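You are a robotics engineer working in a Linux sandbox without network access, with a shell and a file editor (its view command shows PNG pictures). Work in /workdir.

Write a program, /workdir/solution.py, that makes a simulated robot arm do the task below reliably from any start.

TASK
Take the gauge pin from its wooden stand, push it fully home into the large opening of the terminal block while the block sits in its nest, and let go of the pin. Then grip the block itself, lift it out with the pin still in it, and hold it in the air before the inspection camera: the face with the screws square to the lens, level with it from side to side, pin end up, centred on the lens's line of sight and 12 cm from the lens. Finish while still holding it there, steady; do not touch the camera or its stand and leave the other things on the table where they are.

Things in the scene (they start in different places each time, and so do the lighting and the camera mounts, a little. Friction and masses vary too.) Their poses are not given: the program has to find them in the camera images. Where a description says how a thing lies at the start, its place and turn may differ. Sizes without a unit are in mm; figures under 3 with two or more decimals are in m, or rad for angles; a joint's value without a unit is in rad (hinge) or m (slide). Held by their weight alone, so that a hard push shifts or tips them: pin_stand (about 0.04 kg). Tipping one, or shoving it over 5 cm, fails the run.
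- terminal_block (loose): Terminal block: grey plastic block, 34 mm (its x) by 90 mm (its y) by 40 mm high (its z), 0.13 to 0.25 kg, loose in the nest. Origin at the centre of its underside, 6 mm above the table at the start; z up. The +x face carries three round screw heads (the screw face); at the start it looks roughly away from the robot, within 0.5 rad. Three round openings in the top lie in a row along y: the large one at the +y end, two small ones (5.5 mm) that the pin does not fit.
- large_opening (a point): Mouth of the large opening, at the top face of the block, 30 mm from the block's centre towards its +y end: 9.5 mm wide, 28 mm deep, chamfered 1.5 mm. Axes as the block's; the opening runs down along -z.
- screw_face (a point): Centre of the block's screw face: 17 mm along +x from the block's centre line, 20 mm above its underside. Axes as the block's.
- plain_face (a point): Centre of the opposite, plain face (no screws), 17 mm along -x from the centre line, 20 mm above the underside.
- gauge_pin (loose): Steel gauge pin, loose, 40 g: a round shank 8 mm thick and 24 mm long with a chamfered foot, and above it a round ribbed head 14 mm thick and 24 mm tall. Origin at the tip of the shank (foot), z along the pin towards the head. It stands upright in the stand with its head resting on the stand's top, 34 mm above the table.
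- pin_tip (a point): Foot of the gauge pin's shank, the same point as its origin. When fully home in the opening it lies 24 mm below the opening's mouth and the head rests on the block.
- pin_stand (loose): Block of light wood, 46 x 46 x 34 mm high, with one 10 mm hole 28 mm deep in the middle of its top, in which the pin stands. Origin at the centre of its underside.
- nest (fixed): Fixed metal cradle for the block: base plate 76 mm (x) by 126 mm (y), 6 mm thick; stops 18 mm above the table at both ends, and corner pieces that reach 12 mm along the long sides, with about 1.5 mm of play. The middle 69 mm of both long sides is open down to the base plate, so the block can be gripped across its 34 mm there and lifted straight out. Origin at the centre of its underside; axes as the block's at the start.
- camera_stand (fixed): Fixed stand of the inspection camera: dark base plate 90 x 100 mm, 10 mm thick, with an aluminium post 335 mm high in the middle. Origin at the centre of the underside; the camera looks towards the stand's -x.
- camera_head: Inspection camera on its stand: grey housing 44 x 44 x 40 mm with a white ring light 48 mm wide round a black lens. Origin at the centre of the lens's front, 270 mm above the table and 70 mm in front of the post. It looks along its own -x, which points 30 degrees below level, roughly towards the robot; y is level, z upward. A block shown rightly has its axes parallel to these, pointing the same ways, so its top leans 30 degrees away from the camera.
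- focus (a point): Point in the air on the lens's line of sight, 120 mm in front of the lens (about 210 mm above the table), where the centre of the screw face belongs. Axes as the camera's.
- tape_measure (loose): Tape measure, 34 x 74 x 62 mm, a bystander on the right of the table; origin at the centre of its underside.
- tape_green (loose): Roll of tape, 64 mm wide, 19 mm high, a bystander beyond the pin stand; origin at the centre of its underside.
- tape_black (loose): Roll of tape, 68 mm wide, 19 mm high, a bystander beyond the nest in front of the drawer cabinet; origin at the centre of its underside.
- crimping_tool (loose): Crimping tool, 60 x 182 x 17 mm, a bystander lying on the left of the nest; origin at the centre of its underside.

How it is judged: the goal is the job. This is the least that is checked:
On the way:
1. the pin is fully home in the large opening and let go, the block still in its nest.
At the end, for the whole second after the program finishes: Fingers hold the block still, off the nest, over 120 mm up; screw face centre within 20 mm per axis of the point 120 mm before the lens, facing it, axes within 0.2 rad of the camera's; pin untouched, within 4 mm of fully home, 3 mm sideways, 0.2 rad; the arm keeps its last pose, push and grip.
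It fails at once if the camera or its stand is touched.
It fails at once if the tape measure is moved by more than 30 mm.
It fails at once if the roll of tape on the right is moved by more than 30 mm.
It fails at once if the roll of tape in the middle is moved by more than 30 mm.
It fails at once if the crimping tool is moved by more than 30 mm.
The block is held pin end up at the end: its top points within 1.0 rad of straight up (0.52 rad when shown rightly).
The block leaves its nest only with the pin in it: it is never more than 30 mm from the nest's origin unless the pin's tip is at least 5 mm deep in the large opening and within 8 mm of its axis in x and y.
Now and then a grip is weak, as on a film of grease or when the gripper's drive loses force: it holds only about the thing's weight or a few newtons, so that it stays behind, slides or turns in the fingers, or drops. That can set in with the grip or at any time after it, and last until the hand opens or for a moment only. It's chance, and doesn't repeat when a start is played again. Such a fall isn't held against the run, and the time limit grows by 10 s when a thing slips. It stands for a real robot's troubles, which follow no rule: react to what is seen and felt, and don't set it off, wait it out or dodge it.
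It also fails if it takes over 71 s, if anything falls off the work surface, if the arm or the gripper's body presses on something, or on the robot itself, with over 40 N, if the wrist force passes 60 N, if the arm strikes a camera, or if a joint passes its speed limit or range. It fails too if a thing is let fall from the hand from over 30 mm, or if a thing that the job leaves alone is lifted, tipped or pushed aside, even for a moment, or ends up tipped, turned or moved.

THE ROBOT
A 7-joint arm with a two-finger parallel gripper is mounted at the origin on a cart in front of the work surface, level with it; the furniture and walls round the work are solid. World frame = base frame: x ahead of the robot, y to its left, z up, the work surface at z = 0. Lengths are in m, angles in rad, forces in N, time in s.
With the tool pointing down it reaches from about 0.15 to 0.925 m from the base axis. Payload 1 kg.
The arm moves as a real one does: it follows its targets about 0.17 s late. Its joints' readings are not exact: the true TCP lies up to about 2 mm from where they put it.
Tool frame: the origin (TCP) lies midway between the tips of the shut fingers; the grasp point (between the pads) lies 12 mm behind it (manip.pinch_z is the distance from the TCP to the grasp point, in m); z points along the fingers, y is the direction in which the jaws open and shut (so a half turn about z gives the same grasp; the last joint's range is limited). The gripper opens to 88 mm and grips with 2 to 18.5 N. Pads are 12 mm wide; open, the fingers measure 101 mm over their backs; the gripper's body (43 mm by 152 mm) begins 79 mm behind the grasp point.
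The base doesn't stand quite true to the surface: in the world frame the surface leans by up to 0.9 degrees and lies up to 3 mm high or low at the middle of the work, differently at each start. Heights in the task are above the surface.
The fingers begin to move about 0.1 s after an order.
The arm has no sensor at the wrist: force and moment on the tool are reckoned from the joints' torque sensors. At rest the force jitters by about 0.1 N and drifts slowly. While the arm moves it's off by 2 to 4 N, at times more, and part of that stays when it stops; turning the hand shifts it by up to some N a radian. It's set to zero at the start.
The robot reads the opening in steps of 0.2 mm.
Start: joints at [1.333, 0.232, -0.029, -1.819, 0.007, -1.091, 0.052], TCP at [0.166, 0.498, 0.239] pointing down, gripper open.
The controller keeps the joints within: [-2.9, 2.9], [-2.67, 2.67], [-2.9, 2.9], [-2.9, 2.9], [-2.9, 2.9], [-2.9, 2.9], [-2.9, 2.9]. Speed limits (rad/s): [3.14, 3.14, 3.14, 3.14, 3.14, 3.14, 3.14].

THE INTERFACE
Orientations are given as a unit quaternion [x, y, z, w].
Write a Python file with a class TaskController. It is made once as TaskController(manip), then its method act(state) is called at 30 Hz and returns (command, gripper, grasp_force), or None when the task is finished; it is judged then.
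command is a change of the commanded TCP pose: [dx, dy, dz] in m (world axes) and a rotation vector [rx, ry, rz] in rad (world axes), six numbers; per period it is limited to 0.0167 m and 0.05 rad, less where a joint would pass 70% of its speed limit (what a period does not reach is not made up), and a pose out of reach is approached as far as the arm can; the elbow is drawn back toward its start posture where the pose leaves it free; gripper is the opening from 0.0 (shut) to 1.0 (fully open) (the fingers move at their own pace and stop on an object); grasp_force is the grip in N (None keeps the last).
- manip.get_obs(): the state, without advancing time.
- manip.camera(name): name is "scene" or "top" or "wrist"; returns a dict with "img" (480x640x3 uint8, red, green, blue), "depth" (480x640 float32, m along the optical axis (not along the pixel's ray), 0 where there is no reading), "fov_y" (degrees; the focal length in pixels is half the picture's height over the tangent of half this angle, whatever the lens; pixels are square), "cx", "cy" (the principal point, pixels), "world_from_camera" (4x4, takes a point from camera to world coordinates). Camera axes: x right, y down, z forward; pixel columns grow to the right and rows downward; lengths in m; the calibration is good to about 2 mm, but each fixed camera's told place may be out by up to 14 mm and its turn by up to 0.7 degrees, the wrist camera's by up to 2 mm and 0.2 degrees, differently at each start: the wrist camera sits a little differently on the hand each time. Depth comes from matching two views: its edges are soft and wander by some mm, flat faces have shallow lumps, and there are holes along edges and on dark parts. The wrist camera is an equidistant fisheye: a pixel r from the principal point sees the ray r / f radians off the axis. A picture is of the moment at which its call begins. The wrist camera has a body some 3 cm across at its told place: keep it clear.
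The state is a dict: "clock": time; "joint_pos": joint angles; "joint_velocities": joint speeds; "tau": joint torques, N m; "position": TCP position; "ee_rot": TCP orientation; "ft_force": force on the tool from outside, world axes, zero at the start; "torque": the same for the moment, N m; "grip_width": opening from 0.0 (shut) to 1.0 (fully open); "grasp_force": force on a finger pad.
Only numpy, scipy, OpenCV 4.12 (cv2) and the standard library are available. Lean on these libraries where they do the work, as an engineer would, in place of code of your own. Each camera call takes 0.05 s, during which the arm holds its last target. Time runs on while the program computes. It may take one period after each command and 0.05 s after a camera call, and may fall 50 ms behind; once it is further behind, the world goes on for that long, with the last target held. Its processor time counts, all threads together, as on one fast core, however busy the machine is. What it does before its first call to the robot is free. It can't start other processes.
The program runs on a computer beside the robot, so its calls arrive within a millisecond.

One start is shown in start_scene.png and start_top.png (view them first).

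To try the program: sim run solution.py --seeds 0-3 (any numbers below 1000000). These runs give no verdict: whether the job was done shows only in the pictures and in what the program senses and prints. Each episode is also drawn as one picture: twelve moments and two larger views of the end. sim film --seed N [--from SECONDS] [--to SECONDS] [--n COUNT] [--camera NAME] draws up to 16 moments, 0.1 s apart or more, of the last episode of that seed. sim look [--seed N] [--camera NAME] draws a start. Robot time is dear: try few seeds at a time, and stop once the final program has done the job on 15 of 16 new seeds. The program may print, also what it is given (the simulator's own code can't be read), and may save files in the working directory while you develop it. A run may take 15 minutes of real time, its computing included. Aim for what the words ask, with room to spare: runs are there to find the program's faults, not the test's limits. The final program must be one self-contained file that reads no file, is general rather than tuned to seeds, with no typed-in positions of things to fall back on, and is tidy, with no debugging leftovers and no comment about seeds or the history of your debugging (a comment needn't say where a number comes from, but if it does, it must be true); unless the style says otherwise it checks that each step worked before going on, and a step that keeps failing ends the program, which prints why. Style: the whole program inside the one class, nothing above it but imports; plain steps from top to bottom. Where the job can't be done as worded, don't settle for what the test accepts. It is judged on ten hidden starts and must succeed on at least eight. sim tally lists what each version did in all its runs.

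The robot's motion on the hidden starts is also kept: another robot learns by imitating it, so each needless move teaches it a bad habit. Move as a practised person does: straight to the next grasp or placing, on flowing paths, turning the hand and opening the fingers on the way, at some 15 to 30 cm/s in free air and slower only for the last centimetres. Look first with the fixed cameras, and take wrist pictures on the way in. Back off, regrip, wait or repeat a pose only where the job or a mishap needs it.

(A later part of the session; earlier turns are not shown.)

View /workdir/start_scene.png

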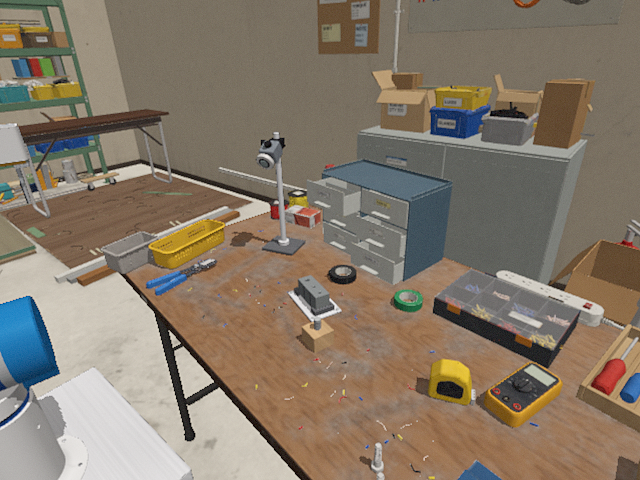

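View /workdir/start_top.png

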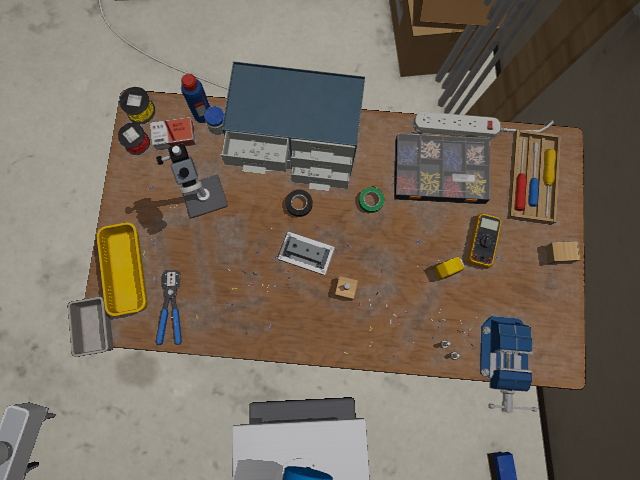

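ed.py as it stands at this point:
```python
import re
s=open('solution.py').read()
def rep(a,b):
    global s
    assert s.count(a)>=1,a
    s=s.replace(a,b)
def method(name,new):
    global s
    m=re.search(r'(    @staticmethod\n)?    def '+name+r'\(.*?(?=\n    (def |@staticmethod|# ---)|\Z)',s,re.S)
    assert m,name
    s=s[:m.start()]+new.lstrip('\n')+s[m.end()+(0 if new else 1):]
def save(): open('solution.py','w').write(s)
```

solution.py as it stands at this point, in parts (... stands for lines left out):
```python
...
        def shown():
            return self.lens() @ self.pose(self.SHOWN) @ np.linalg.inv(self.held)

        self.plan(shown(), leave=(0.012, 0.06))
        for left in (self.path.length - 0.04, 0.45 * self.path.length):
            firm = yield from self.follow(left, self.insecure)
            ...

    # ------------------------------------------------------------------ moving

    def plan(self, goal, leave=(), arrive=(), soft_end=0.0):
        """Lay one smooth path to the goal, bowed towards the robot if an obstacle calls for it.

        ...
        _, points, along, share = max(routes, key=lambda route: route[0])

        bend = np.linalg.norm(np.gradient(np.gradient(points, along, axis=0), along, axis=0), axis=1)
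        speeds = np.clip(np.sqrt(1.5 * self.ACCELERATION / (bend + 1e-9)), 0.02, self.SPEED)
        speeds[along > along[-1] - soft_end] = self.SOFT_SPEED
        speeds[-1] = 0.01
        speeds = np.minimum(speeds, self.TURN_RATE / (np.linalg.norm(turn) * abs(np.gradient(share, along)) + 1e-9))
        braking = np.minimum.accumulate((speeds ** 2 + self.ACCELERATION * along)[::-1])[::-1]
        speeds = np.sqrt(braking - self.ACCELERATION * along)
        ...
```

```bash
cd /workdir; python3 - <<'E'
from ed import *
rep("def plan(self, goal, leave=(), arrive=(), soft_end=0.0):","def plan(self, goal, leave=(), arrive=(), soft_end=0.0, pace=1.0):")
rep("0.02, self.SPEED)","0.02, pace * self.SPEED)")
rep("        speeds = np.minimum(speeds, self.TURN_RATE / (np.linalg.norm(turn) * abs(np.gradient(share, along)) + 1e-9))","        twist = np.linalg.norm(turn) * abs(np.gradient(share, along))\n        speeds = np.minimum(speeds, pace * self.TURN_RATE / (twist + 1e-9))")
rep("self.plan(shown(), leave=(0.012, 0.06))","self.plan(shown(), leave=(0.012, 0.06), pace=0.75)  # the wrist joints turn fast as the hand tilts")
save()
E
cat -n solution.py | sed -n 1,520p; awk 'length>120{print FILENAME":"NR": "length}' solution.py
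```

```bash
cd /workdir; cat -n solution.py | sed -n '520,$p'
```

```text
     1	from types import SimpleNamespace
     2	
     3	import cv2
     4	import numpy as np
     5	from scipy import ndimage
     6	from scipy.interpolate import BSpline
     7	from scipy.optimize import least_squares
     8	from scipy.spatial import KDTree
     9	from scipy.spatial.transform import Rotation
    10	
    11	
    12	class TaskController:
    13	    """Seats the gauge pin in the terminal block and shows the block to the inspection camera.
    14	
    15	    job() lists the steps. They are generators that yield one command a period. Poses are
    16	    4x4 matrices, in the world frame unless said otherwise; units are m, rad, N and s.
    17	    """
    18	
    19	    # The robot and how it moves.
    20	    PERIOD = 1 / 30
    21	    SPEED = 0.28
    22	    SOFT_SPEED = 0.04
    23	    ACCELERATION = 0.7
    24	    TURN_RATE = 1.0
    25	    FULL_OPENING = 0.088
    26	    GRIP_FORCE = 18.5
    27	    CLEARANCE = 0.03
    28	    ATTEMPTS = 4
    29	    UP = np.array([0.0, 0.0, 1.0])
    30	
    31	    # The things, each in its own frame.
    32	    NEST_FLOOR = 0.006
    33	    BLOCK_HALF = (0.017, 0.045)
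    34	    BLOCK_HEIGHT = 0.040
    35	    STAND_HEIGHT = 0.034
    36	    SHANK = 0.024
    37	    PIN_LENGTH = 0.048
    38	    HEAD_RADIUS = 0.007
    39	    PIN_HOME = (0.0, 0.030, 0.016)      # the seated pin's tip, in the block
    40	    SHOWN = (-0.137, 0.0, -0.020)       # the shown block's origin, from the lens
    41	    PIN_GRIP = (0.0, 0.0, 0.029)        # where the fingertips go
    42	    BLOCK_GRIP = (0.0, 0.007, 0.008)    # deep, and in line with the centre of mass of block and pin
    43	
    44	    class GiveUp(Exception):
    45	        """The job can't go on; the message says why."""
    46	
    47	    def __init__(self, manip):
    48	        cv2.setNumThreads(1)
    49	        self.manip = manip
    50	        self.opening = self.FULL_OPENING
    51	        self.rays = {}
    52	        self.mount = np.eye(4)          # the wrist camera's told pose in the hand
    53	        self.mount_error = np.zeros(3)
    54	        self.survey_error = np.eye(4)   # takes what the top camera placed to where the wrist camera sees it
    55	        self.block_sighted = False
    56	        self.steps = self.job()
    57	
    58	    def act(self, state):
    59	        self.state = state
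    60	        try:
    61	            return next(self.steps), self.opening / self.FULL_OPENING, self.GRIP_FORCE
    62	        except StopIteration:
    63	            print("Done: the block is held before the lens with the pin home.")
    64	        except self.GiveUp as reason:
    65	            print(f"Stopped: {reason}.")
    66	        return None
    67	
    68	    # ------------------------------------------------------------------ the job
    69	
    70	    def job(self):
    71	        self.target = self.hand()
    72	        self.survey()
    73	        self.calibrate_wrist()
    74	        self.choose_lean()
    75	        self.pin = self.pin_in_stand(self.surveyed.stand)
    76	
    77	        for attempt in range(self.ATTEMPTS):
    78	            if attempt and (yield from self.find_pin()):
    79	                break
    80	            if (yield from self.take_pin()) and (yield from self.insert_pin()) and (yield from self.release_pin()):
    81	                break
    82	        else:
    83	            raise self.GiveUp("the pin could not be brought home")
    84	
    85	        for attempt in range(self.ATTEMPTS):
    86	            if attempt:
    87	                yield from self.put_block_back()
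    88	                yield from self.find_block()
    89	            if (yield from self.take_block()) and (yield from self.show_block()):
    90	                break
    91	        else:
    92	            raise self.GiveUp("the block could not be held steady before the lens")
    93	
    94	    def choose_lean(self):
    95	        """Lean the hand away from the inspection camera as little as the work at the nest allows."""
    96	        grips = [self.grip(self.BLOCK_GRIP, lean) for lean in np.arange(6) * 0.08]
    97	        stations = [self.block @ self.pose(shift) for shift in ([0, 0, 0], [0, 0.023, 0.035], [0, 0.023, 0.08])]
    98	        stations.append(self.lens() @ self.pose(self.SHOWN))
    99	        room = [min(self.clearance(stations @ grip).min(), self.CLEARANCE) for grip in grips]
   100	        self.lean = 0.08 * np.argmax(room)
   101	
   102	    def take_pin(self):
   103	        """Go to the standing pin, sighting it on the way in, and grip its head."""
   104	        if self.pin[2, 2] < 0.9:
   105	            return (yield from self.take_fallen_pin())
   106	        grip = self.grip(self.PIN_GRIP, self.lean)
   107	        self.plan_over(self.pin @ grip, 0.05, soft_end=0.012)
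   108	        sighted = False
   109	        for left in [mark for mark in (0.3, 0.18, 0.11) if mark < self.path.length] + [0.065]:
   110	            yield from self.follow(left)
   111	            self.opening = 0.042
   112	            picture = self.look()
   113	            if left > 0.15:
   114	                self.see_block(picture)
   115	            sighted |= self.see_standing_pin(picture)
   116	            self.aim(self.pin @ grip)
   117	        if not sighted:
   118	            yield from self.brake()
   119	            return self.failed("the pin is not where it was expected")
   120	        return (yield from self.grasp("pin", grip, 2 * self.HEAD_RADIUS))
   121	
   122	    def insert_pin(self):
   123	        """Carry the pin over the large opening and push it down until its head bears on the block."""
   124	        def home():
   125	            return self.block @ self.pose(self.PIN_HOME, spin * self.UP) @ np.linalg.inv(self.held)
   126	
   127	        for attempt in range(self.ATTEMPTS):
   128	            effort, spin = self.choose_spin(self.target, self.held)
   129	            if np.isinf(effort):
   130	                raise self.GiveUp("the hand can't stand the pin upright over the opening")
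   131	            if self.angle(self.target, home()) > 0.8:
   132	                yield from self.hover(home(), 0.06, self.lost)
   133	            rise = self.plan_over(home(), 0.058, soft_end=0.03)
   134	            for left in [mark for mark in (self.path.length - rise - 0.02,) if mark > 0.12] + [0.09, 0.05]:
   135	                if not (yield from self.follow(left, self.lost)):
   136	                    yield from self.brake()
   137	                    return self.failed("the pin slipped out of the fingers")
   138	                picture = self.look()
   139	                if left < 0.2:
   140	                    self.see_block(picture)
   141	                self.see_held(picture, self.pin_distance, 0.05, doubtful=attempt > 0 or self.pin[2, 2] < 0.9)
   142	                if self.angle(self.path.goal, home()) > 0.2:
   143	                    yield from self.brake()
   144	                    self.failed("the pin turned in the fingers")
   145	                    break
   146	                self.aim(home())
   147	            else:
   148	                if not self.block_sighted:
   149	                    raise self.GiveUp("the wrist camera does not see the block")
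   150	                yield from self.press_down(0.028)
   151	                if self.lost():
   152	                    return self.failed("the pin slipped out of the fingers")
   153	                if self.state["position"][2] - home()[2, 3] < 0.016:
   154	                    return True
   155	                self.failed("the pin caught at the mouth of the opening")
   156	        raise self.GiveUp("the pin does not enter the opening")
   157	
   158	    def release_pin(self):
   159	        """Let go, and see that the pin's head rests on the block."""
   160	        yield from self.open_hand(0.058)
   161	        picture = self.look()
   162	        self.see_block(picture)
   163	        return self.pin_is_home(picture, self.block) or self.failed("the pin is not home")
   164	
   165	    def take_block(self):
   166	        """Grip the block across its width, straight from the pin if the fingers already straddle it."""
   167	        grip = self.grip(self.BLOCK_GRIP, self.lean)
   168	        offset = np.linalg.inv(self.block @ grip) @ self.target
   169	        self.opening = 0.058
   170	        if offset[1, 1] > 0.995 and abs(offset[1, 3]) < 0.005 and np.linalg.norm(offset[:3, 3]) < 0.07:
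   171	            self.plan(self.block @ grip, arrive=(0.9 * max(-offset[2, 3], 0.002),))
   172	        else:
   173	            self.plan_over(self.block @ grip, 0.08, soft_end=0.012)
   174	        return (yield from self.grasp("block", grip, 2 * self.BLOCK_HALF[0]))
   175	
   176	    def show_block(self):
   177	        """Lift the block out, carry it before the lens, and see that it sits still with the pin home."""
   178	        def shown():
   179	            return self.lens() @ self.pose(self.SHOWN) @ np.linalg.inv(self.held)
   180	
   181	        self.plan(shown(), leave=(0.012, 0.06), pace=0.75)  # the wrist joints turn fast as the hand tilts
   182	        for left in (self.path.length - 0.04, 0.45 * self.path.length):
   183	            firm = yield from self.follow(left, self.insecure)
   184	            if not (firm and self.see_held(self.look(), self.block_distance, 0.022)):
   185	                yield from self.brake()
   186	                return self.failed("the grip on the block gave way")
   187	        for _ in range(3):
   188	            yield from self.follow(0, self.insecure)
   189	            yield from self.brake()
   190	            if self.insecure():
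   191	                break
   192	            yield from self.settle()
   193	            picture = self.shoot("wrist")
   194	            if self.see_held(picture, self.block_distance, 0.022):
   195	                if not self.pin_is_home(picture, picture.hand @ self.held):
   196	                    raise self.GiveUp("the pin is no longer home in the block")
   197	                error = self.difference(self.hand(), shown())
   198	                if np.linalg.norm(error[:3]) < 0.004 and np.linalg.norm(error[3:]) < 0.03 and not self.insecure():
   199	                    return True
   200	            elif np.linalg.inv(self.held)[2, 3] > 0.022 or self.clearance([shown()])[0] < 0.02:
   201	                break
   202	            self.plan(shown())
   203	        return self.failed("the block does not sit firmly in the fingers")
   204	
   205	    # ------------------------------------------------------------------ after a mishap
   206	
   207	    def failed(self, what):
   208	        print(f"{self.state['clock']:.1f} s: {what}")
   209	        return False
   210	
   211	    def find_pin(self):
   212	        """Find a lost pin: in the block (then True), back in its stand, or lying somewhere."""
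   213	        yield from self.open_hand(0.058)
   214	        spot = self.state["position"]
   215	        for aside in (None, (0, 0, 0), (0.04, -0.12, 0), (-0.06, 0.08, 0)):
   216	            if aside:
   217	                yield from self.stand_back(spot + aside)
   218	            picture = self.look()
   219	            self.see_block(picture)
   220	            if self.pin_is_home(picture, self.block):
   221	                return True
   222	            if self.see_standing_pin(picture):
   223	                return False
   224	            pin = (yield from self.see_fallen_pin()) if aside else None
   225	            if pin is not None:
   226	                self.pin = pin
   227	                return False
   228	        raise self.GiveUp("the fallen pin is nowhere to be seen")
   229	
   230	    def see_fallen_pin(self):
   231	        """The pose of the lying pin once it has stopped rolling, x level and y down; None if unseen."""
   232	        def shape(a, b):
   233	            radius = np.where(b > 0, self.HEAD_RADIUS, 0.004)
   234	            height = self.HEAD_RADIUS + np.sqrt(np.maximum(radius ** 2 - a ** 2, 0))
   235	            return height * ((abs(a) < radius) & (abs(b) < self.SHANK))
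   236	
   237	        lying = self.pose([0, -self.SHANK, self.HEAD_RADIUS], [-np.pi / 2, 0, 0])
   238	        floors = (0, self.NEST_FLOOR, self.STAND_HEIGHT, self.NEST_FLOOR + self.BLOCK_HEIGHT)
   239	        before = None
   240	        for _ in range(8):
   241	            picture = self.look()
   242	            misfit, place = self.search(picture, shape, floors, 0.018, 16)
   243	            if misfit > 0.003:
   244	                return None
   245	            pin = self.fit_solid(picture, place @ lying, self.pin_distance, place)
   246	            if before is not None and np.linalg.norm(pin[:3, 3] - before[:3, 3]) < 0.003:
   247	                return pin
   248	            before = pin
   249	            yield from self.wait(0.1)
   250	        return None
   251	
   252	    def take_fallen_pin(self):
   253	        """Grip the lying pin's head with a slanting hand, so that the hand can stand it upright."""
   254	        options = []
   255	        for slant in np.linspace(0.75, 1.45, 6):
   256	            for side in (1, -1):
   257	                fingertips = self.pose([0, 0.0047, 0.036 - 0.0047 / np.tan(slant)], (side < 0) * np.pi * self.UP)
   258	                grip = fingertips @ self.grip([0, 0, 0], side * slant)
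   259	                effort = self.effort(self.target, self.pin @ grip)
   260	                options.append((effort + self.choose_spin(self.pin @ grip, np.linalg.inv(grip))[0], grip))
   261	        effort, grip = min(options, key=lambda option: option[0])
   262	        if np.isinf(effort):
   263	            raise self.GiveUp("the fallen pin lies where the hand can't take it")
   264	        self.opening = 0.024
   265	        yield from self.hover(self.pin @ grip, 0.07)
   266	        self.plan(self.pin @ grip, soft_end=0.02)
   267	        return (yield from self.grasp("pin", grip, 2 * self.HEAD_RADIUS))
   268	
   269	    def choose_spin(self, hand, held):
   270	        """The turn of the held pin about its axis in the opening that suits the arm best: (effort, turn)."""
   271	        spins = np.arange(12) * np.pi / 6
   272	        homes = [self.block @ self.pose(self.PIN_HOME, spin * self.UP) @ np.linalg.inv(held) for spin in spins]
   273	        next_grip = self.block @ self.grip(self.BLOCK_GRIP, self.lean)
   274	        if self.angle(next_grip, homes[0]) < 0.1:
   275	            return 0.0, 0.0
   276	        efforts = [self.effort(hand, home) + 1.2 * self.effort(next_grip, home) for home in homes]
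   277	        return min(zip(efforts, spins))
   278	
   279	    def effort(self, start, goal):
   280	        """The turn from one hand pose to another plus a toll for tight places; infinite if the way is barred."""
   281	        change = self.difference(start, goal)
   282	        way = [self.pose(start[:3, 3] + share * change[:3] + 0.05 * self.UP, share * change[3:])
< truncated lines 283-294 >
...lg.norm(self.difference(seat(), self.target)[:2])
   295	        self.plan_over(seat(), 0.04 if aside > 0.003 else 0.005, soft_end=0.02)
   296	        for left in [mark for mark in (0.15, 0.07) if mark < self.path.length] + [0.035]:
   297	            if not (yield from self.follow(left, self.lost)):
   298	                yield from self.brake()
   299	                return
   300	            self.see_held(self.look(), self.block_distance, 0.022, doubtful=True)
   301	            self.aim(seat())
   302	        yield from self.press_down(0.03)
   303	
   304	    def find_block(self):
   305	        """Let go and find the block again, where it was taken from or where it fell."""
   306	        def shape(a, b):
   307	            body = (abs(a) < self.BLOCK_HALF[0]) & (abs(b) < self.BLOCK_HALF[1])
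   308	            return self.BLOCK_HEIGHT * body + self.SHANK * (np.hypot(a, b - self.PIN_HOME[1]) < self.HEAD_RADIUS)
   309	
   310	        yield from self.open_hand(0.058)
   311	        spot = self.state["position"]
   312	        for aside in (None, (0, 0, 0), (0.02, -0.1, 0)):
   313	            if aside:
   314	                yield from self.stand_back(spot + aside)
   315	            picture = self.look()
   316	            guess = self.search(picture, shape, (0, self.NEST_FLOOR), 0.07, 28)[1] if aside else self.block
   317	            block = self.fit_solid(picture, guess, self.block_distance, self.table @ self.pose(0.018 * self.UP))
   318	            top = self.pose(self.BLOCK_HEIGHT * self.UP)
   319	            face = self.fit_top(picture, block @ top, self.BLOCK_HALF, 0)
   320	            if face is not None and self.pin_is_home(picture, face @ np.linalg.inv(top)):
   321	                self.block = face @ np.linalg.inv(top)
   322	                self.choose_lean()
   323	                return
   324	        raise self.GiveUp("the fallen block is not upright with the pin in it")
   325	
   326	    def stand_back(self, point):
   327	        """Bring the open, upright hand over the point, or as near to it as is safe, for a wide view."""
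   328	        views = [self.pose([point[0] - back, point[1], 0.15]) @ self.grip([0, 0, 0], 0) for back in np.arange(8) * 0.03]
   329	        self.plan(views[np.argmax(np.minimum(self.clearance(views), self.CLEARANCE))],
   330	                  leave=(max(0.12 - self.target[2, 3], 0.002),))
   331	        yield from self.follow(self.path.length / 2)
   332	        self.opening = self.FULL_OPENING
   333	        yield from self.follow()
   334	        yield from self.settle()
   335	
   336	    def hover(self, goal, height, stop=lambda: False):
   337	        """Make a large turn of the hand well clear of the table, and come to rest over the goal."""
   338	        above = self.pose(height * self.table[:3, 2]) @ goal
   339	        self.plan_over(above, max(0.125 - above[2, 3], 0.01))
   340	        yield from self.follow(0, stop)
   341	        yield from self.brake()
   342	        yield from self.settle()
   343	
   344	    # ------------------------------------------------------------------ first look
   345	
   346	    def survey(self):
   347	        """Find the table, the block, the pin, the inspection camera and the obstacles from above."""
   348	        picture = self.shoot("top")
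   349	        x, y = picture.points[..., 0], picture.points[..., 1]
   350	        in_reach = (x > 0.27) & (abs(y) < 0.59) & (np.hypot(x, y) < 0.9)
   351	        self.table = np.eye(4)
   352	        self.fit_table(picture.points[in_reach][::7])
   353	        points = self.apply(np.linalg.inv(self.table), picture.points)
   354	        cell, corner = 0.003, np.array([0.2, -0.6])
   355	        relief = self.relief(points[in_reach], corner, cell, (240, 400))
   356	        saturation = cv2.cvtColor(picture.image, cv2.COLOR_RGB2HSV)[..., 1][in_reach] / 255
   357	
   358	        def find(name, shape, yaws, size, grey_bonus):
   359	            # Depth distorts small things, so colour helps: garish ones are flattened, grey ones get a bonus.
   360	            marked = points[in_reach]
   361	            marked[:, 2] = marked[:, 2] * (saturation < 0.85) + np.interp(saturation, [0.2, 0.35], [grey_bonus, 0])
   362	            marked = self.relief(marked, corner, cell, relief.shape)
   363	            misfit, place, yaw = self.match(marked, cell, shape, yaws, size, border=5, blur=2.3)
   364	            if misfit > 0.013:
   365	                raise self.GiveUp(f"the {name} is not to be seen")
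   366	            return self.table @ self.pose([*(corner + place), 0], yaw * self.UP)
   367	
   368	        def nest_shape(a, b):
   369	            return 0.026 * ((abs(a) < 0.038) & (abs(b) < 0.063)) + 0.04 * ((abs(a) < 0.017) & (abs(b) < 0.045))
   370	
   371	        def stand_shape(a, b):
   372	            return 0.034 * ((abs(a) < 0.023) & (abs(b) < 0.023)) + 0.019 * (np.hypot(a, b) < 0.007)
   373	
   374	        nest = find("block", nest_shape, np.linspace(-0.75, 0.75, 11), 24, grey_bonus=0.02)
   375	        outline = np.vstack([self.rectangle(0.038, 0.063, 0.005), self.rectangle(*self.BLOCK_HALF, 0.046)])
   376	        self.block = self.fit_edges(picture, nest, outline, 0.01, 0.2) @ self.pose(self.NEST_FLOOR * self.UP)
   377	        stand = find("pin stand", stand_shape, np.arange(6) * np.pi / 12, 14, grey_bonus=-0.005)
   378	        head = points[self.largest(in_reach & (points[..., 2] > 0.27) & (points[..., 2] < 0.35))]
   379	        lens = self.find_lens(picture, head[:, :2])
   380	
   381	        solid = np.argwhere(relief[::4, ::4, None] > 0.03 + 0.012 * np.arange(20)) * 0.012 + [*corner, 0.03]
   382	        solid = self.apply(self.table, solid[np.linalg.norm(solid[:, :2] - head[:, :2].mean(0), axis=1) > 0.085])
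   383	        housing = np.mgrid[0:0.1:11j, -0.024:0.024:5j, -0.024:0.024:5j].reshape(3, -1).T
   384	        housing = housing[(housing[:, 0] > 0.015) | (np.hypot(*housing[:, 1:].T) < 0.028)]  # the ring light is round
   385	        post = self.apply(lens, [0.081, 0, 0]) - np.linspace(-0.025, 0.3, 33)[:, None] * self.table[:3, 2]
   386	        obstacles = KDTree(np.vstack([solid, self.apply(lens, housing), post]))
   387	        self.surveyed = SimpleNamespace(table=self.table, block=self.block, stand=stand, lens=lens,
   388	                                        obstacles=obstacles)
   389	
   390	    def find_lens(self, picture, head):
   391	        """Fit the edges of the inspection camera and its stand, starting from its head's footprint."""
   392	        if len(head) < 150:
   393	            raise self.GiveUp("the inspection camera is not to be seen")
   394	        axis = np.linalg.eigh(np.cov(head.T))[1][:, 1]
   395	        axis *= np.sign(axis @ head[0])
   396	        stand = self.table @ self.pose([*(head.mean(0) + 0.03 * axis), 0], np.arctan2(axis[1], axis[0]) * self.UP)
   397	        lens = self.pose([-0.07, 0, 0.27], [0, -np.pi / 6, 0])
   398	        ring = self.apply(self.pose(turn=[0, -np.pi / 2, 0]), self.circle(0.024, 0))
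   399	        ring = ring[ring[:, 0, 2] > 0.004]
   400	        housing = self.rectangle(0.022, 0.021, 0.02) + [0.046, 0, 0]
   401	        outline = np.vstack([self.rectangle(0.045, 0.05, 0.007), self.circle(0.008, 0.335),
   402	                             self.apply(lens, np.vstack([ring + [0.003, 0, 0], ring + [0.013, 0, 0], housing]))])
   403	        return self.fit_edges(picture, stand, outline, 0.014, 0.35) @ lens
   404	
   405	    def calibrate_wrist(self):
   406	        """Find how far the wrist camera is off its told place from how it sees the fingers and the palm."""
   407	        picture = self.shoot("wrist")
   408	        self.mount = np.linalg.inv(self.hand()) @ picture.pose
   409	        x, y, z = self.apply(np.linalg.inv(self.hand()), picture.points[picture.depth < 0.2]).T
   410	        fingers = (abs(x) < 0.012) & (abs(abs(y) - 0.048) < 0.01) & (z > -0.05) & (z < -0.005)
   411	        middle = (np.median(y[fingers & (y > 0)]) + np.median(y[fingers & (y < 0)])) / 2
   412	        palm = np.median(x[(abs(y) < 0.035) & (z < -0.095)])
   413	        self.mount_error = self.mount[:3, :3].T @ np.nan_to_num([palm - 0.0204, middle, 0])
   414	
   415	    def lens(self):
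   416	        return self.survey_error @ self.surveyed.lens
   417	
   418	    # ------------------------------------------------------------------ seeing from the wrist
   419	
   420	    def look(self):
   421	        picture = self.shoot("wrist")
   422	        points = picture.points[::8, ::8].reshape(-1, 3)
   423	        self.fit_table(points[points[:, 0] > 0.27])
   424	        return picture
   425	
   426	    def see_standing_pin(self, picture):
   427	        """Refine the pin's place by the top of its head. False if it is not seen in its stand."""
   428	        guess = self.pin_in_stand(self.survey_error @ self.surveyed.stand) @ self.pose(self.PIN_LENGTH * self.UP)
   429	        found = self.fit_top(picture, guess, (0, 0), self.HEAD_RADIUS)
   430	        if found is not None:
   431	            self.pin = self.pin_in_stand(found)
   432	        return found is not None
   433	
   434	    def pin_in_stand(self, place):
   435	        """The pin's pose in a stand at this place, turned like the block as far as the last joint allows."""
   436	        yaw = min(self.yaw(self.block), np.arctan2(place[1, 3], place[0, 3]) + 0.8 - 1.5 * self.lean)
   437	        return self.on_table(place[:3, 3], yaw, self.STAND_HEIGHT - self.SHANK)
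   438	
   439	    def see_block(self, picture):
   440	        """Refine the block's pose in its nest, and with it all that the top camera has placed."""
   441	        top = self.pose(self.BLOCK_HEIGHT * self.UP)
   442	        guess = self.on_table(self.block[:3, 3], self.yaw(self.block), self.NEST_FLOOR)
   443	        found = self.fit_top(picture, guess @ top, self.BLOCK_HALF, 0)
   444	        if found is None:
   445	            return
   446	        shift = self.difference(np.eye(4), np.linalg.inv(guess @ top) @ found)
   447	        if np.linalg.norm(shift[:3]) < 0.002:
   448	            shift *= 0.6  # sightings that agree are averaged
   449	        self.block = guess @ self.pose(shift[:3], shift[3:])
   450	        self.block_sighted = True
   451	        self.survey_error = self.table @ np.linalg.inv(self.surveyed.table)
   452	        self.survey_error[:3, 3] += self.block[:3, 3] - self.apply(self.survey_error, self.surveyed.block[:3, 3])
   453	
   454	    def see_held(self, picture, distance, floor, doubtful=False):
   455	        """Fit the held thing's section midway between the fingers. True if it is seen not to have moved.
   456	
   457	        A small shift is taken for noise, unless the thing's pose in the hand is doubtful anyway.
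   458	        """
   459	        def misfit(shifts, section):
   460	            cos, sin = np.cos(shifts[..., 2:]), np.sin(shifts[..., 2:])
   461	            y = cos * section[:, 1] + sin * section[:, 2] - shifts[..., :1]
   462	            z = cos * section[:, 2] - sin * section[:, 1] - shifts[..., 1:2]
   463	            return distance(np.stack([0 * y, y, z], -1) + pivot)
   464	
   465	        def fit(start):
   466	            result = least_squares(misfit, start, args=(points,), loss="cauchy", f_scale=0.001,
   467	                                   x_scale=[0.001, 0.001, 0.03], ftol=1e-3, max_nfev=15)
   468	            return np.mean(abs(result.fun) < 0.0015), tuple(result.x)
   469	
   470	        pivot = self.apply(np.linalg.inv(self.held), -self.manip.pinch_z * self.UP)
   471	        points = picture.points[self.crisp(picture) & (picture.depth > 0.08) & (picture.depth < 0.26)]
   472	        points = points[self.apply(np.linalg.inv(self.table), points)[:, 2] > floor]
   473	        points = self.apply(np.linalg.inv(picture.hand @ self.held), points) - pivot
   474	        points = points[(abs(points[:, 0]) < 0.002) & (np.linalg.norm(points, axis=1) < 0.068)]
   475	        if len(points) < 60:
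   476	            return False
   477	        points = points[::1 + len(points) // 400]
   478	        share, shift = fit(np.zeros(3))
   479	        if share < 0.8:
   480	            starts = np.mgrid[-0.009:0.009:7j, -0.027:0.009:13j, -1.3:1.3:27j].reshape(3, -1).T
   481	            costs = np.minimum(abs(misfit(starts, points[::1 + len(points) // 70])), 0.004).sum(1)
   482	            share, shift = max((share, shift), fit(starts[costs.argmin()]))
   483	        slide, turn = np.array([0, *shift[:2]]), shift[2]
   484	        if share < 0.6 or np.linalg.norm(slide) > 0.03:
   485	            return False
   486	        moved = np.linalg.norm(slide) > 0.003 or abs(turn) > 0.09
   487	        if moved or doubtful:
   488	            self.held = self.held @ self.pose(pivot, [turn, 0, 0]) @ self.pose(slide - pivot)
   489	        return not moved or self.failed(f"a slip of {1000 * np.linalg.norm(slide):.0f} mm and {abs(turn):.2f} rad")
   490	
   491	    def pin_is_home(self, picture, block):
   492	        top = block @ self.pose(self.PIN_HOME) @ self.pose(self.PIN_LENGTH * self.UP)
   493	        points = self.points_near(picture, top, 0.01)
   494	        heights = points[(np.linalg.norm(points[..., :2], axis=-1) < 0.004) & (abs(points[..., 2]) < 0.03)][:, 2]
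   495	        return len(heights) > 30 and abs(np.median(heights)) < 0.0025
   496	
   497	    # ------------------------------------------------------------------ pictures
   498	
   499	    def shoot(self, name):
   500	        """A picture with a world point for each pixel, NaN where there is no depth."""
   501	        shot = self.manip.camera(name)
   502	        rows, columns = shot["depth"].shape
   503	        picture = SimpleNamespace(image=shot["img"], fisheye=name == "wrist", pose=shot["world_from_camera"],
   504	                                  focal=rows / 2 / np.tan(np.radians(shot["fov_y"]) / 2),
   505	                                  centre=np.array([shot["cx"], shot["cy"]]))
   506	        if name not in self.rays:
   507	            xy = (np.dstack(np.meshgrid(np.arange(columns), np.arange(rows))) - picture.centre) / picture.focal
   508	            if picture.fisheye:
   509	                angle = np.hypot(xy[..., :1], xy[..., 1:]) + 1e-9
   510	                xy *= np.tan(angle) / angle
   511	            self.rays[name] = np.dstack([xy, np.ones((rows, columns))]).astype(np.float32)
   512	        if name == "wrist":
   513	            picture.hand = picture.pose @ np.linalg.inv(self.mount)
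   514	            picture.pose = picture.pose @ self.pose(-self.mount_error)
   515	        picture.depth = np.where(shot["depth"] > 0, shot["depth"], np.float32(np.nan))
   516	        picture.points = cv2.transform(self.rays[name] * picture.depth[..., None], picture.pose[:3])
   517	        return picture
   518	
   519	    def project(self, picture, points):
   520	        local = self.apply(np.linalg.inv(picture.pose), points)
solution.py:717: 121
```

```text
   520	        local = self.apply(np.linalg.inv(picture.pose), points)
   521	        radius = np.linalg.norm(local[..., :2], axis=-1, keepdims=True) + 1e-9
   522	        scale = np.arctan2(radius, local[..., 2:]) / radius if picture.fisheye else 1 / local[..., 2:]
   523	        return picture.centre + picture.focal * scale * local[..., :2]
   524	
   525	    def points_near(self, picture, frame, size, stride=1):
   526	        """The patch of the picture round a frame's origin, as points in that frame."""
   527	        corners = np.mgrid[-1:2, -1:2, -1:2].reshape(3, -1).T * [size, size, 0.02]
   528	        pixels = self.project(picture, self.apply(frame, corners))
   529	        (left, upper), (right, lower) = np.maximum([pixels.min(0), pixels.max(0)], 0).astype(int)
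   530	        return self.apply(np.linalg.inv(frame), picture.points[upper:lower:stride, left:right:stride])
   531	
   532	    def fit_table(self, points):
   533	        points = points[abs(self.apply(np.linalg.inv(self.table), points)[:, 2]) < 0.04]
   534	        if len(points) < 600:
   535	            return
   536	        for _ in range(8):
   537	            terms = np.c_[points[:, :2], np.ones(len(points))]
   538	            plane = np.linalg.lstsq(terms, points[:, 2], rcond=None)[0]
   539	            misfit = points[:, 2] - terms @ plane
   540	            points = points[abs(misfit) < 2.2 * misfit.std()]
   541	        self.table = self.pose([0, 0, plane[2]], [plane[1], -plane[0], 0])
   542	
   543	    def fit_top(self, picture, guess, half, radius):
   544	        """Place a flat top, a rectangle or a disc, in the guess's plane; None if it is not seen there.
   545	
   546	        Points in that plane belong inside its outline, and rays that pass through the plane outside.
   547	        """
   548	        def distance(xy, shift):
   549	            cos, sin = np.cos(shift[2]), np.sin(shift[2])
   550	            return self.box_distance((xy - shift[:2]) @ [[cos, -sin], [sin, cos]], half) - radius
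   551	
   552	        def misfit(shift, inside, outside):
   553	            return np.r_[np.maximum(distance(inside, shift) + 0.001, 0),
   554	                         np.minimum(distance(outside, shift) - 0.001, 0), 0.001 * shift[2]]
   555	
   556	        points = self.points_near(picture, guess, max(half) + radius + 0.035, 1 if radius else 2)
   557	        level = (abs(points[..., 2]) < 0.003) & (distance(points[..., :2], np.zeros(3)) < 0.035)
   558	        face = points[self.largest(ndimage.binary_opening(level))][:, :2].astype(np.float32)
   559	        if len(face) < 20:
   560	            return None
   561	        seen = cv2.contourArea(cv2.convexHull(face)) / (4 * np.prod(half) + np.pi * radius ** 2)
   562	        if not (0.45 if radius else 0.8) < seen < 1.4:
   563	            return None
   564	        eye = self.apply(np.linalg.inv(guess), picture.pose[:3, 3])
   565	        below = points[points[..., 2] < -0.003]
   566	        beside = (eye + (below - eye) * eye[2] / (eye[2] - below[:, 2:]))[:, :2]
   567	        shift = np.r_[cv2.minAreaRect(face)[0], 0]
   568	        for _ in range(2):
   569	            rim = face[distance(face, shift) > -0.004], beside[abs(distance(beside, shift)) < 0.007]
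   570	            shift = least_squares(misfit, shift, args=rim, x_scale=[0.001, 0.001, 0.03], ftol=1e-3, max_nfev=10).x
   571	        return guess @ self.pose([*shift[:2], 0], shift[2] * self.UP)
   572	
   573	    def search(self, picture, shape, floors, ceiling, size):
   574	        """The best place near the hand for a shape that rests at one of the floor heights: (misfit, pose)."""
   575	        cell = 0.002
   576	        points = self.apply(np.linalg.inv(self.table), picture.points[self.crisp(picture)])
   577	        corner = self.apply(np.linalg.inv(self.table), picture.hand[:3, 3])[:2] - [0.28, 0.2]
   578	        relief = self.relief(points[points[:, 2] < 0.1], corner, cell, (280, 210))
   579	        places = []
   580	        for floor in floors:
   581	            misfit, place, yaw = self.match(np.clip(relief - floor, 0, ceiling), cell, shape,
   582	                                            np.arange(24) * np.pi / 12, size, border=2.5, blur=1.0)
   583	            places.append((misfit, self.table @ self.pose([*(corner + place), floor], yaw * self.UP)))
   584	        return min(places, key=lambda found: found[0])
   585	
   586	    def fit_solid(self, picture, pose, distance, floor):
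   587	        """Refine a solid's pose on the depth points near its surface and over the floor."""
   588	        points = picture.points[self.crisp(picture)]
   589	        points = points[np.linalg.norm(points - pose[:3, 3], axis=1) < 0.09]
   590	        points = points[self.apply(np.linalg.inv(floor), points)[:, 2] > 0.006]
   591	        for reach in (0.008, 0.003):
   592	            local = self.apply(np.linalg.inv(pose), points)
   593	            local = local[distance(local) < reach]
   594	            local = local[::1 + len(local) // 1000]
   595	            change = least_squares(lambda v: np.r_[distance(self.apply(self.pose(v[:3], v[3:]), local)), 0.003 * v],
   596	                                   np.zeros(6), loss="cauchy", f_scale=reach / 3, x_scale=[0.001] * 3 + [0.03] * 3,
   597	                                   ftol=1e-3, max_nfev=20).x
   598	            pose = pose @ np.linalg.inv(self.pose(change[:3], change[3:]))
   599	        return pose
   600	
   601	    def fit_edges(self, picture, pose, outline, reach, turn):
   602	        """Slide and turn an outline on the table until it lies on the picture's colour edges."""
   603	        def moved(shift):
   604	            return pose @ self.pose([*shift[:2], 0], shift[2] * self.UP)
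   605	
   606	        shifts = np.mgrid[-6:7, -6:7, -6:7].reshape(3, -1).T / 6 * [reach, reach, turn]
   607	        for _ in range(3):
   608	            pixels, ahead = self.project(picture, self.apply(pose, outline)).transpose(1, 0, 2)
   609	            normals = (ahead - pixels)[:, ::-1] * [1, -1] / np.linalg.norm(ahead - pixels, axis=1, keepdims=True)
   610	            rates = [((self.project(picture, self.apply(moved(nudge), outline[:, 0])) - pixels) * normals).sum(1) / 1e-4
   611	                     for nudge in 1e-4 * np.eye(3)]
   612	            quarter_pixels = np.rint(4 * shifts @ rates).astype(int)
   613	            span = abs(quarter_pixels).max() + 10
   614	            lines = pixels[:, None] + normals[:, None] * np.arange(-span, span + 1)[:, None] / 4
   615	            colours = np.log(cv2.remap(picture.image, lines.astype(np.float32), None, cv2.INTER_LINEAR) + 12.0)
   616	            contrast = np.linalg.norm(ndimage.gaussian_filter1d(colours, 2.5, axis=1, order=1), axis=2)
   617	            contrast /= contrast + 0.07
   618	            pose = moved(shifts[contrast[np.arange(len(outline)), quarter_pixels + span].sum(1).argmax()])
   619	            shifts = shifts / 2.5
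   620	        return pose
   621	
   622	    @staticmethod
   623	    def relief(points, corner, cell, shape):
   624	        """A map of the points' heights; a hidden cell takes the height of the nearest seen one."""
   625	        index = np.rint((points[:, :2] - corner) / cell).astype(int)
   626	        inside = ((index >= 0) & (index < shape)).all(1) & (points[:, 2] > -0.03)
   627	        index = np.ravel_multi_index(index[inside].T, shape)
   628	        total, count = (cv2.GaussianBlur(np.bincount(index, weights, np.prod(shape)).reshape(shape), (0, 0), 0.9)
   629	                        for weights in (points[inside, 2], np.ones(len(index))))
   630	        nearest = tuple(ndimage.distance_transform_edt(count < 0.05, return_distances=False, return_indices=True))
   631	        return (total[nearest] / count[nearest]).astype(np.float32)
   632	
   633	    @staticmethod
   634	    def match(relief, cell, shape, yaws, size, border, blur):
   635	        """Where a height function, with a bare border of some cells, fits a map best: (rms misfit, place, yaw)."""
   636	        a, b = np.mgrid[-size:size + 1, -size:size + 1] * cell
   637	        matches = []
   638	        for yaw in yaws:
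   639	            model = shape(a * np.cos(yaw) + b * np.sin(yaw), b * np.cos(yaw) - a * np.sin(yaw)).astype(np.float32)
   640	            mask = (ndimage.distance_transform_edt(model == 0) <= border).astype(np.float32)
   641	            misfits = cv2.matchTemplate(relief, cv2.GaussianBlur(model, (0, 0), blur), cv2.TM_SQDIFF, mask=mask)
   642	            misfit, _, place, _ = cv2.minMaxLoc(misfits)
   643	            matches.append((np.sqrt(abs(misfit) / mask.sum()), (np.array(place[::-1]) + size) * cell, yaw))
   644	        return min(matches, key=lambda match: match[0])
   645	
   646	    @staticmethod
   647	    def crisp(picture):
   648	        """The pixels whose depth is not smeared across an edge."""
   649	        steps = cv2.morphologyEx(np.nan_to_num(picture.depth), cv2.MORPH_GRADIENT, np.ones((3, 3)))
   650	        return steps < 0.035 * picture.depth
   651	
   652	    @staticmethod
   653	    def largest(mask):
   654	        """The largest connected part of a mask."""
   655	        labels, count = ndimage.label(mask)
   656	        return labels == 1 + np.argmax(np.bincount(labels.ravel())[1:]) if count else mask
   657	
   658	    # ------------------------------------------------------------------ the hand
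   659	
   660	    def hand(self):
   661	        return self.pose(self.state["position"], Rotation.from_quat(self.state["ee_rot"]).as_rotvec())
   662	
   663	    def width(self):
   664	        return self.state["grip_width"] * self.FULL_OPENING
   665	
   666	    def push(self):
   667	        return self.state["ft_force"][2]
   668	
   669	    def lost(self):
   670	        """Whether the fingers are not closed on a thing as thick as the one they went for."""
   671	        return abs(self.width() - self.thickness) > 0.0035
   672	
   673	    def insecure(self):
   674	        return self.lost() or self.state["grasp_force"] < self.GRIP_FORCE / 2
   675	
   676	    def grip(self, point, lean):
   677	        """The hand's pose on a thing: from above, jaws along the thing's x, leaning towards its -y."""
   678	        return self.pose(point, [lean, 0, 0]) @ self.pose(turn=np.pi * np.sqrt([0.5, 0.5, 0]))
   679	
   680	    def grasp(self, name, grip, thickness):
   681	        """Finish the path down to a grip and close the fingers. True if they hold the thing."""
   682	        self.held, self.thickness = np.linalg.inv(grip), thickness
   683	        if not (yield from self.descend(0.05)):
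   684	            return self.failed(f"the fingers met something on the way to the {name}")
   685	        yield from self.wait(0.07 if self.opening > 0.03 else 0.2)  # the arm arrives before the pads touch
   686	        self.opening = 0.0
   687	        widths = []
   688	        while len(widths) < 7 or (np.ptp(widths[-3:]) > 0.0003 and len(widths) < 45):
   689	            yield np.zeros(6)
   690	            widths.append(self.width())
   691	        return not self.insecure() or self.failed(f"the fingers have no firm hold of the {name}")
   692	
   693	    def open_hand(self, opening):
   694	        self.opening = opening
   695	        for _ in range(45):
   696	            if self.width() > 0.75 * opening:
   697	                return
   698	            yield np.zeros(6)
   699	        raise self.GiveUp("the fingers do not open")
   700	
   701	    # ------------------------------------------------------------------ moving
   702	
   703	    def plan(self, goal, leave=(), arrive=(), soft_end=0.0, pace=1.0):
   704	        """Lay one smooth path to the goal, bowed towards the robot if an obstacle calls for it.
   705	
   706	        leave and arrive are the heights of the spline's control points over its two ends;
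   707	        the hand turns only between them, and goes softly for the last soft_end of the way.
   708	        """
   709	        start, up = self.target, self.table[:3, 2]
   710	        first = [start[:3, 3] + height * up for height in (0, *leave)]
   711	        last = [goal[:3, 3] + height * up for height in (*arrive, 0)]
   712	        middle = (first[-1] + last[0]) / 2
   713	        inward = -middle * [1, 1, 0] / np.hypot(*middle[:2])
   714	        turn = self.difference(start, goal)[3:]
   715	        routes = []
   716	        for bow in np.arange(6) * 0.04:
   717	            controls = np.array([*first, middle + bow * inward, *last] if bow or len(first + last) < 3 else first + last)
   718	            knots = np.r_[0, 0, np.linspace(0, 1, len(controls) - 1), 1, 1]
   719	            points = BSpline(knots, controls, 2)(np.linspace(0, 1, 201))
   720	            along = np.r_[0, np.cumsum(np.linalg.norm(np.diff(points, axis=0), axis=1) + 1e-6)]
   721	            steady = [min(0.5 * max(heights, default=0), 0.35 * along[-1]) for heights in (leave, arrive)]
   722	            share = np.clip((along - steady[0]) / (along[-1] - sum(steady)), 0, 1)
   723	            share = share ** 2 * (3 - 2 * share)
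   724	            hands = np.tile(np.eye(4), (41, 1, 1))
   725	            hands[:, :3, :3] = Rotation.from_rotvec(share[::5, None] * turn).as_matrix() @ start[:3, :3]
   726	            hands[:, :3, 3] = points[::5]
   727	            room = self.clearance(hands)
   728	            routes.append((room.min() - 0.05 * along[-1], points, along, share))
   729	            if room.min() > 0.7 * min(room[:3].min(), room[-8:].min()):
   730	                break
   731	        _, points, along, share = max(routes, key=lambda route: route[0])
   732	
   733	        bend = np.linalg.norm(np.gradient(np.gradient(points, along, axis=0), along, axis=0), axis=1)
   734	        speeds = np.clip(np.sqrt(1.5 * self.ACCELERATION / (bend + 1e-9)), 0.02, pace * self.SPEED)
   735	        speeds[along > along[-1] - soft_end] = self.SOFT_SPEED
   736	        speeds[-1] = 0.01
   737	        twist = np.linalg.norm(turn) * abs(np.gradient(share, along))
   738	        speeds = np.minimum(speeds, pace * self.TURN_RATE / (twist + 1e-9))
   739	        braking = np.minimum.accumulate((speeds ** 2 + self.ACCELERATION * along)[::-1])[::-1]
   740	        speeds = np.sqrt(braking - self.ACCELERATION * along)
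   741	        self.path = SimpleNamespace(start=start, goal=goal, points=points, along=along, turn=turn, share=share,
   742	                                    speeds=speeds, length=along[-1], done=0.0, speed=0.0, shifts=np.zeros((3, 6)))
   743	
   744	    def plan_over(self, goal, height, soft_end=0.0):
   745	        """Plan to come down on the goal from at least this height. Returns how far the hand rises first."""
   746	        rise = goal[2, 3] + height - self.target[2, 3]
   747	        drop = np.clip(height - rise, height, 0.11)
   748	        self.plan(goal, (0.2 * rise, rise) if rise > 0.005 else (), (drop, min(0.02, drop / 2)), soft_end)
   749	        return max(rise, 0)
   750	
   751	    def aim(self, goal):
   752	        """Move the path's end; follow() eases into the change."""
   753	        self.path.shifts[0] = self.difference(self.path.goal, goal)
   754	
   755	    def follow(self, left=0.0, stop=lambda: False):
   756	        """Go along the path until only `left` of it remains. False if stop() cut that short."""
   757	        while not stop():
   758	            if self.path.done >= self.path.length - left:
   759	                return True
   760	            yield self.advance(self.ACCELERATION)
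   761	        return False
   762	
   763	    def descend(self, left, stop=lambda: False):
   764	        """Finish the path, feeling for contact over its last part. False if it was cut short."""
   765	        yield from self.follow(left, stop)
   766	        unloaded = self.push()
   767	        if (yield from self.follow(0, lambda: stop() or self.push() - unloaded > 8)):
   768	            return True
   769	        yield self.step_to(self.hand())
   770	        return False
   771	
   772	    def press_down(self, left):
   773	        """Finish the path with the held thing, then go on gently until it bears on something."""
   774	        yield from self.follow(left, self.lost)
   775	        unloaded = self.push()
   776	        if (yield from self.descend(left, self.lost)):
   777	            for _ in range(12):
   778	                if self.lost() or self.push() - unloaded > 2.5:
   779	                    break
   780	                yield self.step_to(self.pose(-0.0003 * self.UP) @ self.target)
   781	
   782	    def settle(self):
   783	        """Let the arm catch up, and take over any part of a move that its joints did not manage."""
   784	        yield from self.wait(0.2)
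   785	        for _ in range(15):
   786	            if abs(self.state["joint_velocities"]).max() < 0.02:
   787	                break
   788	            yield np.zeros(6)
   789	        error = self.difference(self.target, self.hand())
   790	        if np.linalg.norm(error[:3]) > 0.0015 or np.linalg.norm(error[3:]) > 0.01:
   791	            self.target = self.hand()
   792	
   793	    def brake(self):
   794	        while self.path.speed > 0.05 and self.path.done < self.path.length:
   795	            yield self.advance(-2 * self.ACCELERATION)
   796	
   797	    def wait(self, seconds):
   798	        for _ in range(round(seconds / self.PERIOD)):
   799	            yield np.zeros(6)
   800	
   801	    def advance(self, acceleration):
   802	        path = self.path
   803	        path.speed = min(path.speed + acceleration * self.PERIOD, np.interp(path.done, path.along, path.speeds))
   804	        path.done += path.speed * self.PERIOD
   805	        path.shifts[1:] += 0.4 * (path.shifts[:2] - path.shifts[1:])
   806	        turn = path.turn * np.interp(path.done, path.along, path.share)
   807	        pose = self.pose(turn=path.shifts[2, 3:]) @ self.pose(turn=turn) @ path.start
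   808	        pose[:3, 3] = path.shifts[2, :3] + [np.interp(path.done, path.along, axis) for axis in path.points.T]
   809	        return self.step_to(pose)
   810	
   811	    def step_to(self, pose):
   812	        """The command that moves the target to the pose, or as far as one period allows."""
   813	        command = self.difference(self.target, pose)
   814	        command /= max(1, np.linalg.norm(command[:3]) / 0.016, np.linalg.norm(command[3:]) / 0.045)
   815	        point = self.target[:3, 3] + command[:3]
   816	        self.target = self.pose(turn=command[3:]) @ self.target
   817	        self.target[:3, 3] = point
   818	        return command
   819	
   820	    def clearance(self, hands):
   821	        """For each hand pose, the gap from palm, wrist camera and wrist to the nearest obstacle.
   822	
   823	        It is nil where the wrist, reckoned with the elbow straight up, would be straight or near a limit.
   824	        """
   825	        hands = np.asarray(hands)
   826	        palm = [[0, y, z, 0.026] for y in np.linspace(-0.056, 0.056, 5) for z in (-0.11, -0.15)]
   827	        stem = [[0, 0, z, 0.026] for z in (-0.19, -0.22, -0.25, -0.29)]
   828	        balls = np.array([*palm, [*self.mount[:3, 3], 0.024], *stem])
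   829	        centres = hands[:, None, :3, 3] + balls[:, :3] @ hands[:, :3, :3].transpose(0, 2, 1)
   830	        wrist = centres[:, -1]
   831	        reach = wrist - 0.23 * self.UP
   832	        span = np.linalg.norm(reach, axis=1)
   833	        upper_arm, forearm = 0.527, 0.471
   834	        pitch = (np.arccos(reach[:, 2] / span)
   835	                 + np.arccos(np.clip((span ** 2 + forearm ** 2 - upper_arm ** 2) / (2 * span * forearm), -1, 1)))
   836	        arm = Rotation.from_euler("ZY", np.c_[np.arctan2(reach[:, 1], reach[:, 0]), pitch])
   837	        joints = (arm.inv() * Rotation.from_matrix(hands[:, :3, :3] * [-1, -1, 1])).as_euler("ZYZ")
   838	        arm = (arm * Rotation.from_euler("Z", joints[:, :1])).as_matrix()
   839	        motor = np.array([[0, 0.03, 0, 0.03], [0, 0.06, 0, 0.032], [0, 0.035, -0.05, 0.025], [0, 0.035, -0.1, 0.025]])
   840	        centres = np.hstack([centres, wrist[:, None] + motor[:, :3] @ arm.transpose(0, 2, 1)])
   841	        gaps = self.surveyed.obstacles.query(self.apply(np.linalg.inv(self.survey_error), centres),
   842	                                             distance_upper_bound=0.1)[0]
   843	        gaps = (np.minimum(gaps, np.minimum(centres[..., 2], 0.1)) - np.r_[balls[:, 3], motor[:, 3]]).min(1)
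   844	        return np.where((abs(joints).max(1) < 2.8) & (joints[:, 1] > 0.15), gaps, np.minimum(gaps, 0))
   845	
   846	    # ------------------------------------------------------------------ geometry
   847	
   848	    def on_table(self, point, yaw, height):
   849	        """An upright pose over the point, at a height above the table."""
   850	        return self.table @ self.pose([*self.apply(np.linalg.inv(self.table), point)[:2], height], yaw * self.UP)
   851	
   852	    def pin_distance(self, points):
   853	        """Signed distance from the pin, which soft depth makes a little thinner than it is."""
   854	        section = np.stack([np.hypot(points[..., 0], points[..., 1]), points[..., 2]], -1)
   855	        return np.minimum(self.box_distance(section - [0, 0.012], [0.003, 0.012]),
   856	                          self.box_distance(section - [0, 0.036], [0.0062, 0.012]))
   857	
   858	    def block_distance(self, points):
   859	        """Signed distance from the block with the pin home."""
   860	        body = self.box_distance(points - self.BLOCK_HEIGHT / 2 * self.UP, [*self.BLOCK_HALF, self.BLOCK_HEIGHT / 2])
   861	        return np.minimum(body, self.pin_distance(points - self.PIN_HOME))
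   862	
   863	    @staticmethod
   864	    def pose(point=(0, 0, 0), turn=(0, 0, 0)):
   865	        matrix = np.eye(4)
   866	        matrix[:3, :3] = cv2.Rodrigues(np.array(turn, float))[0]
   867	        matrix[:3, 3] = point
   868	        return matrix
   869	
   870	    @staticmethod
   871	    def apply(pose, points):
   872	        return np.asarray(points) @ pose[:3, :3].T + pose[:3, 3]
   873	
   874	    @staticmethod
   875	    def difference(start, end):
   876	        """The shift and the rotation vector that take one pose to another."""
   877	        return np.r_[end[:3, 3] - start[:3, 3], Rotation.from_matrix(end[:3, :3] @ start[:3, :3].T).as_rotvec()]
   878	
   879	    @staticmethod
   880	    def angle(start, end):
   881	        return Rotation.from_matrix(end[:3, :3] @ start[:3, :3].T).magnitude()
   882	
   883	    @staticmethod
   884	    def yaw(pose):
   885	        return np.arctan2(pose[1, 0], pose[0, 0])
   886	
   887	    @staticmethod
   888	    def box_distance(points, half):
   889	        """Signed distance from a box round the origin, negative inside."""
   890	        beyond = abs(points) - half
   891	        return np.linalg.norm(np.maximum(beyond, 0), axis=-1) + np.minimum(beyond.max(axis=-1), 0)
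   892	
   893	    @staticmethod
   894	    def rectangle(half_x, half_y, height):
   895	        """An outline: pairs of close points along the edges."""
   896	        corners = np.array([[-1, -1, 1], [1, -1, 1], [1, 1, 1], [-1, 1, 1]]) * [half_x, half_y, height]
   897	        shares = np.linspace(0.05, 0.95, 18)[:, None] + [0, 0.01]
   898	        return np.vstack([a + (b - a) * shares[..., None] for a, b in zip(corners, np.roll(corners, -1, 0))])
   899	
   900	    @staticmethod
   901	    def circle(radius, height):
   902	        """An outline: pairs of close points along the rim."""
   903	        angles = np.linspace(0, 2 * np.pi, 28, endpoint=False)[:, None] + [0, 0.01]
   904	        return np.dstack([radius * np.cos(angles), radius * np.sin(angles), np.full_like(angles, height)])
```

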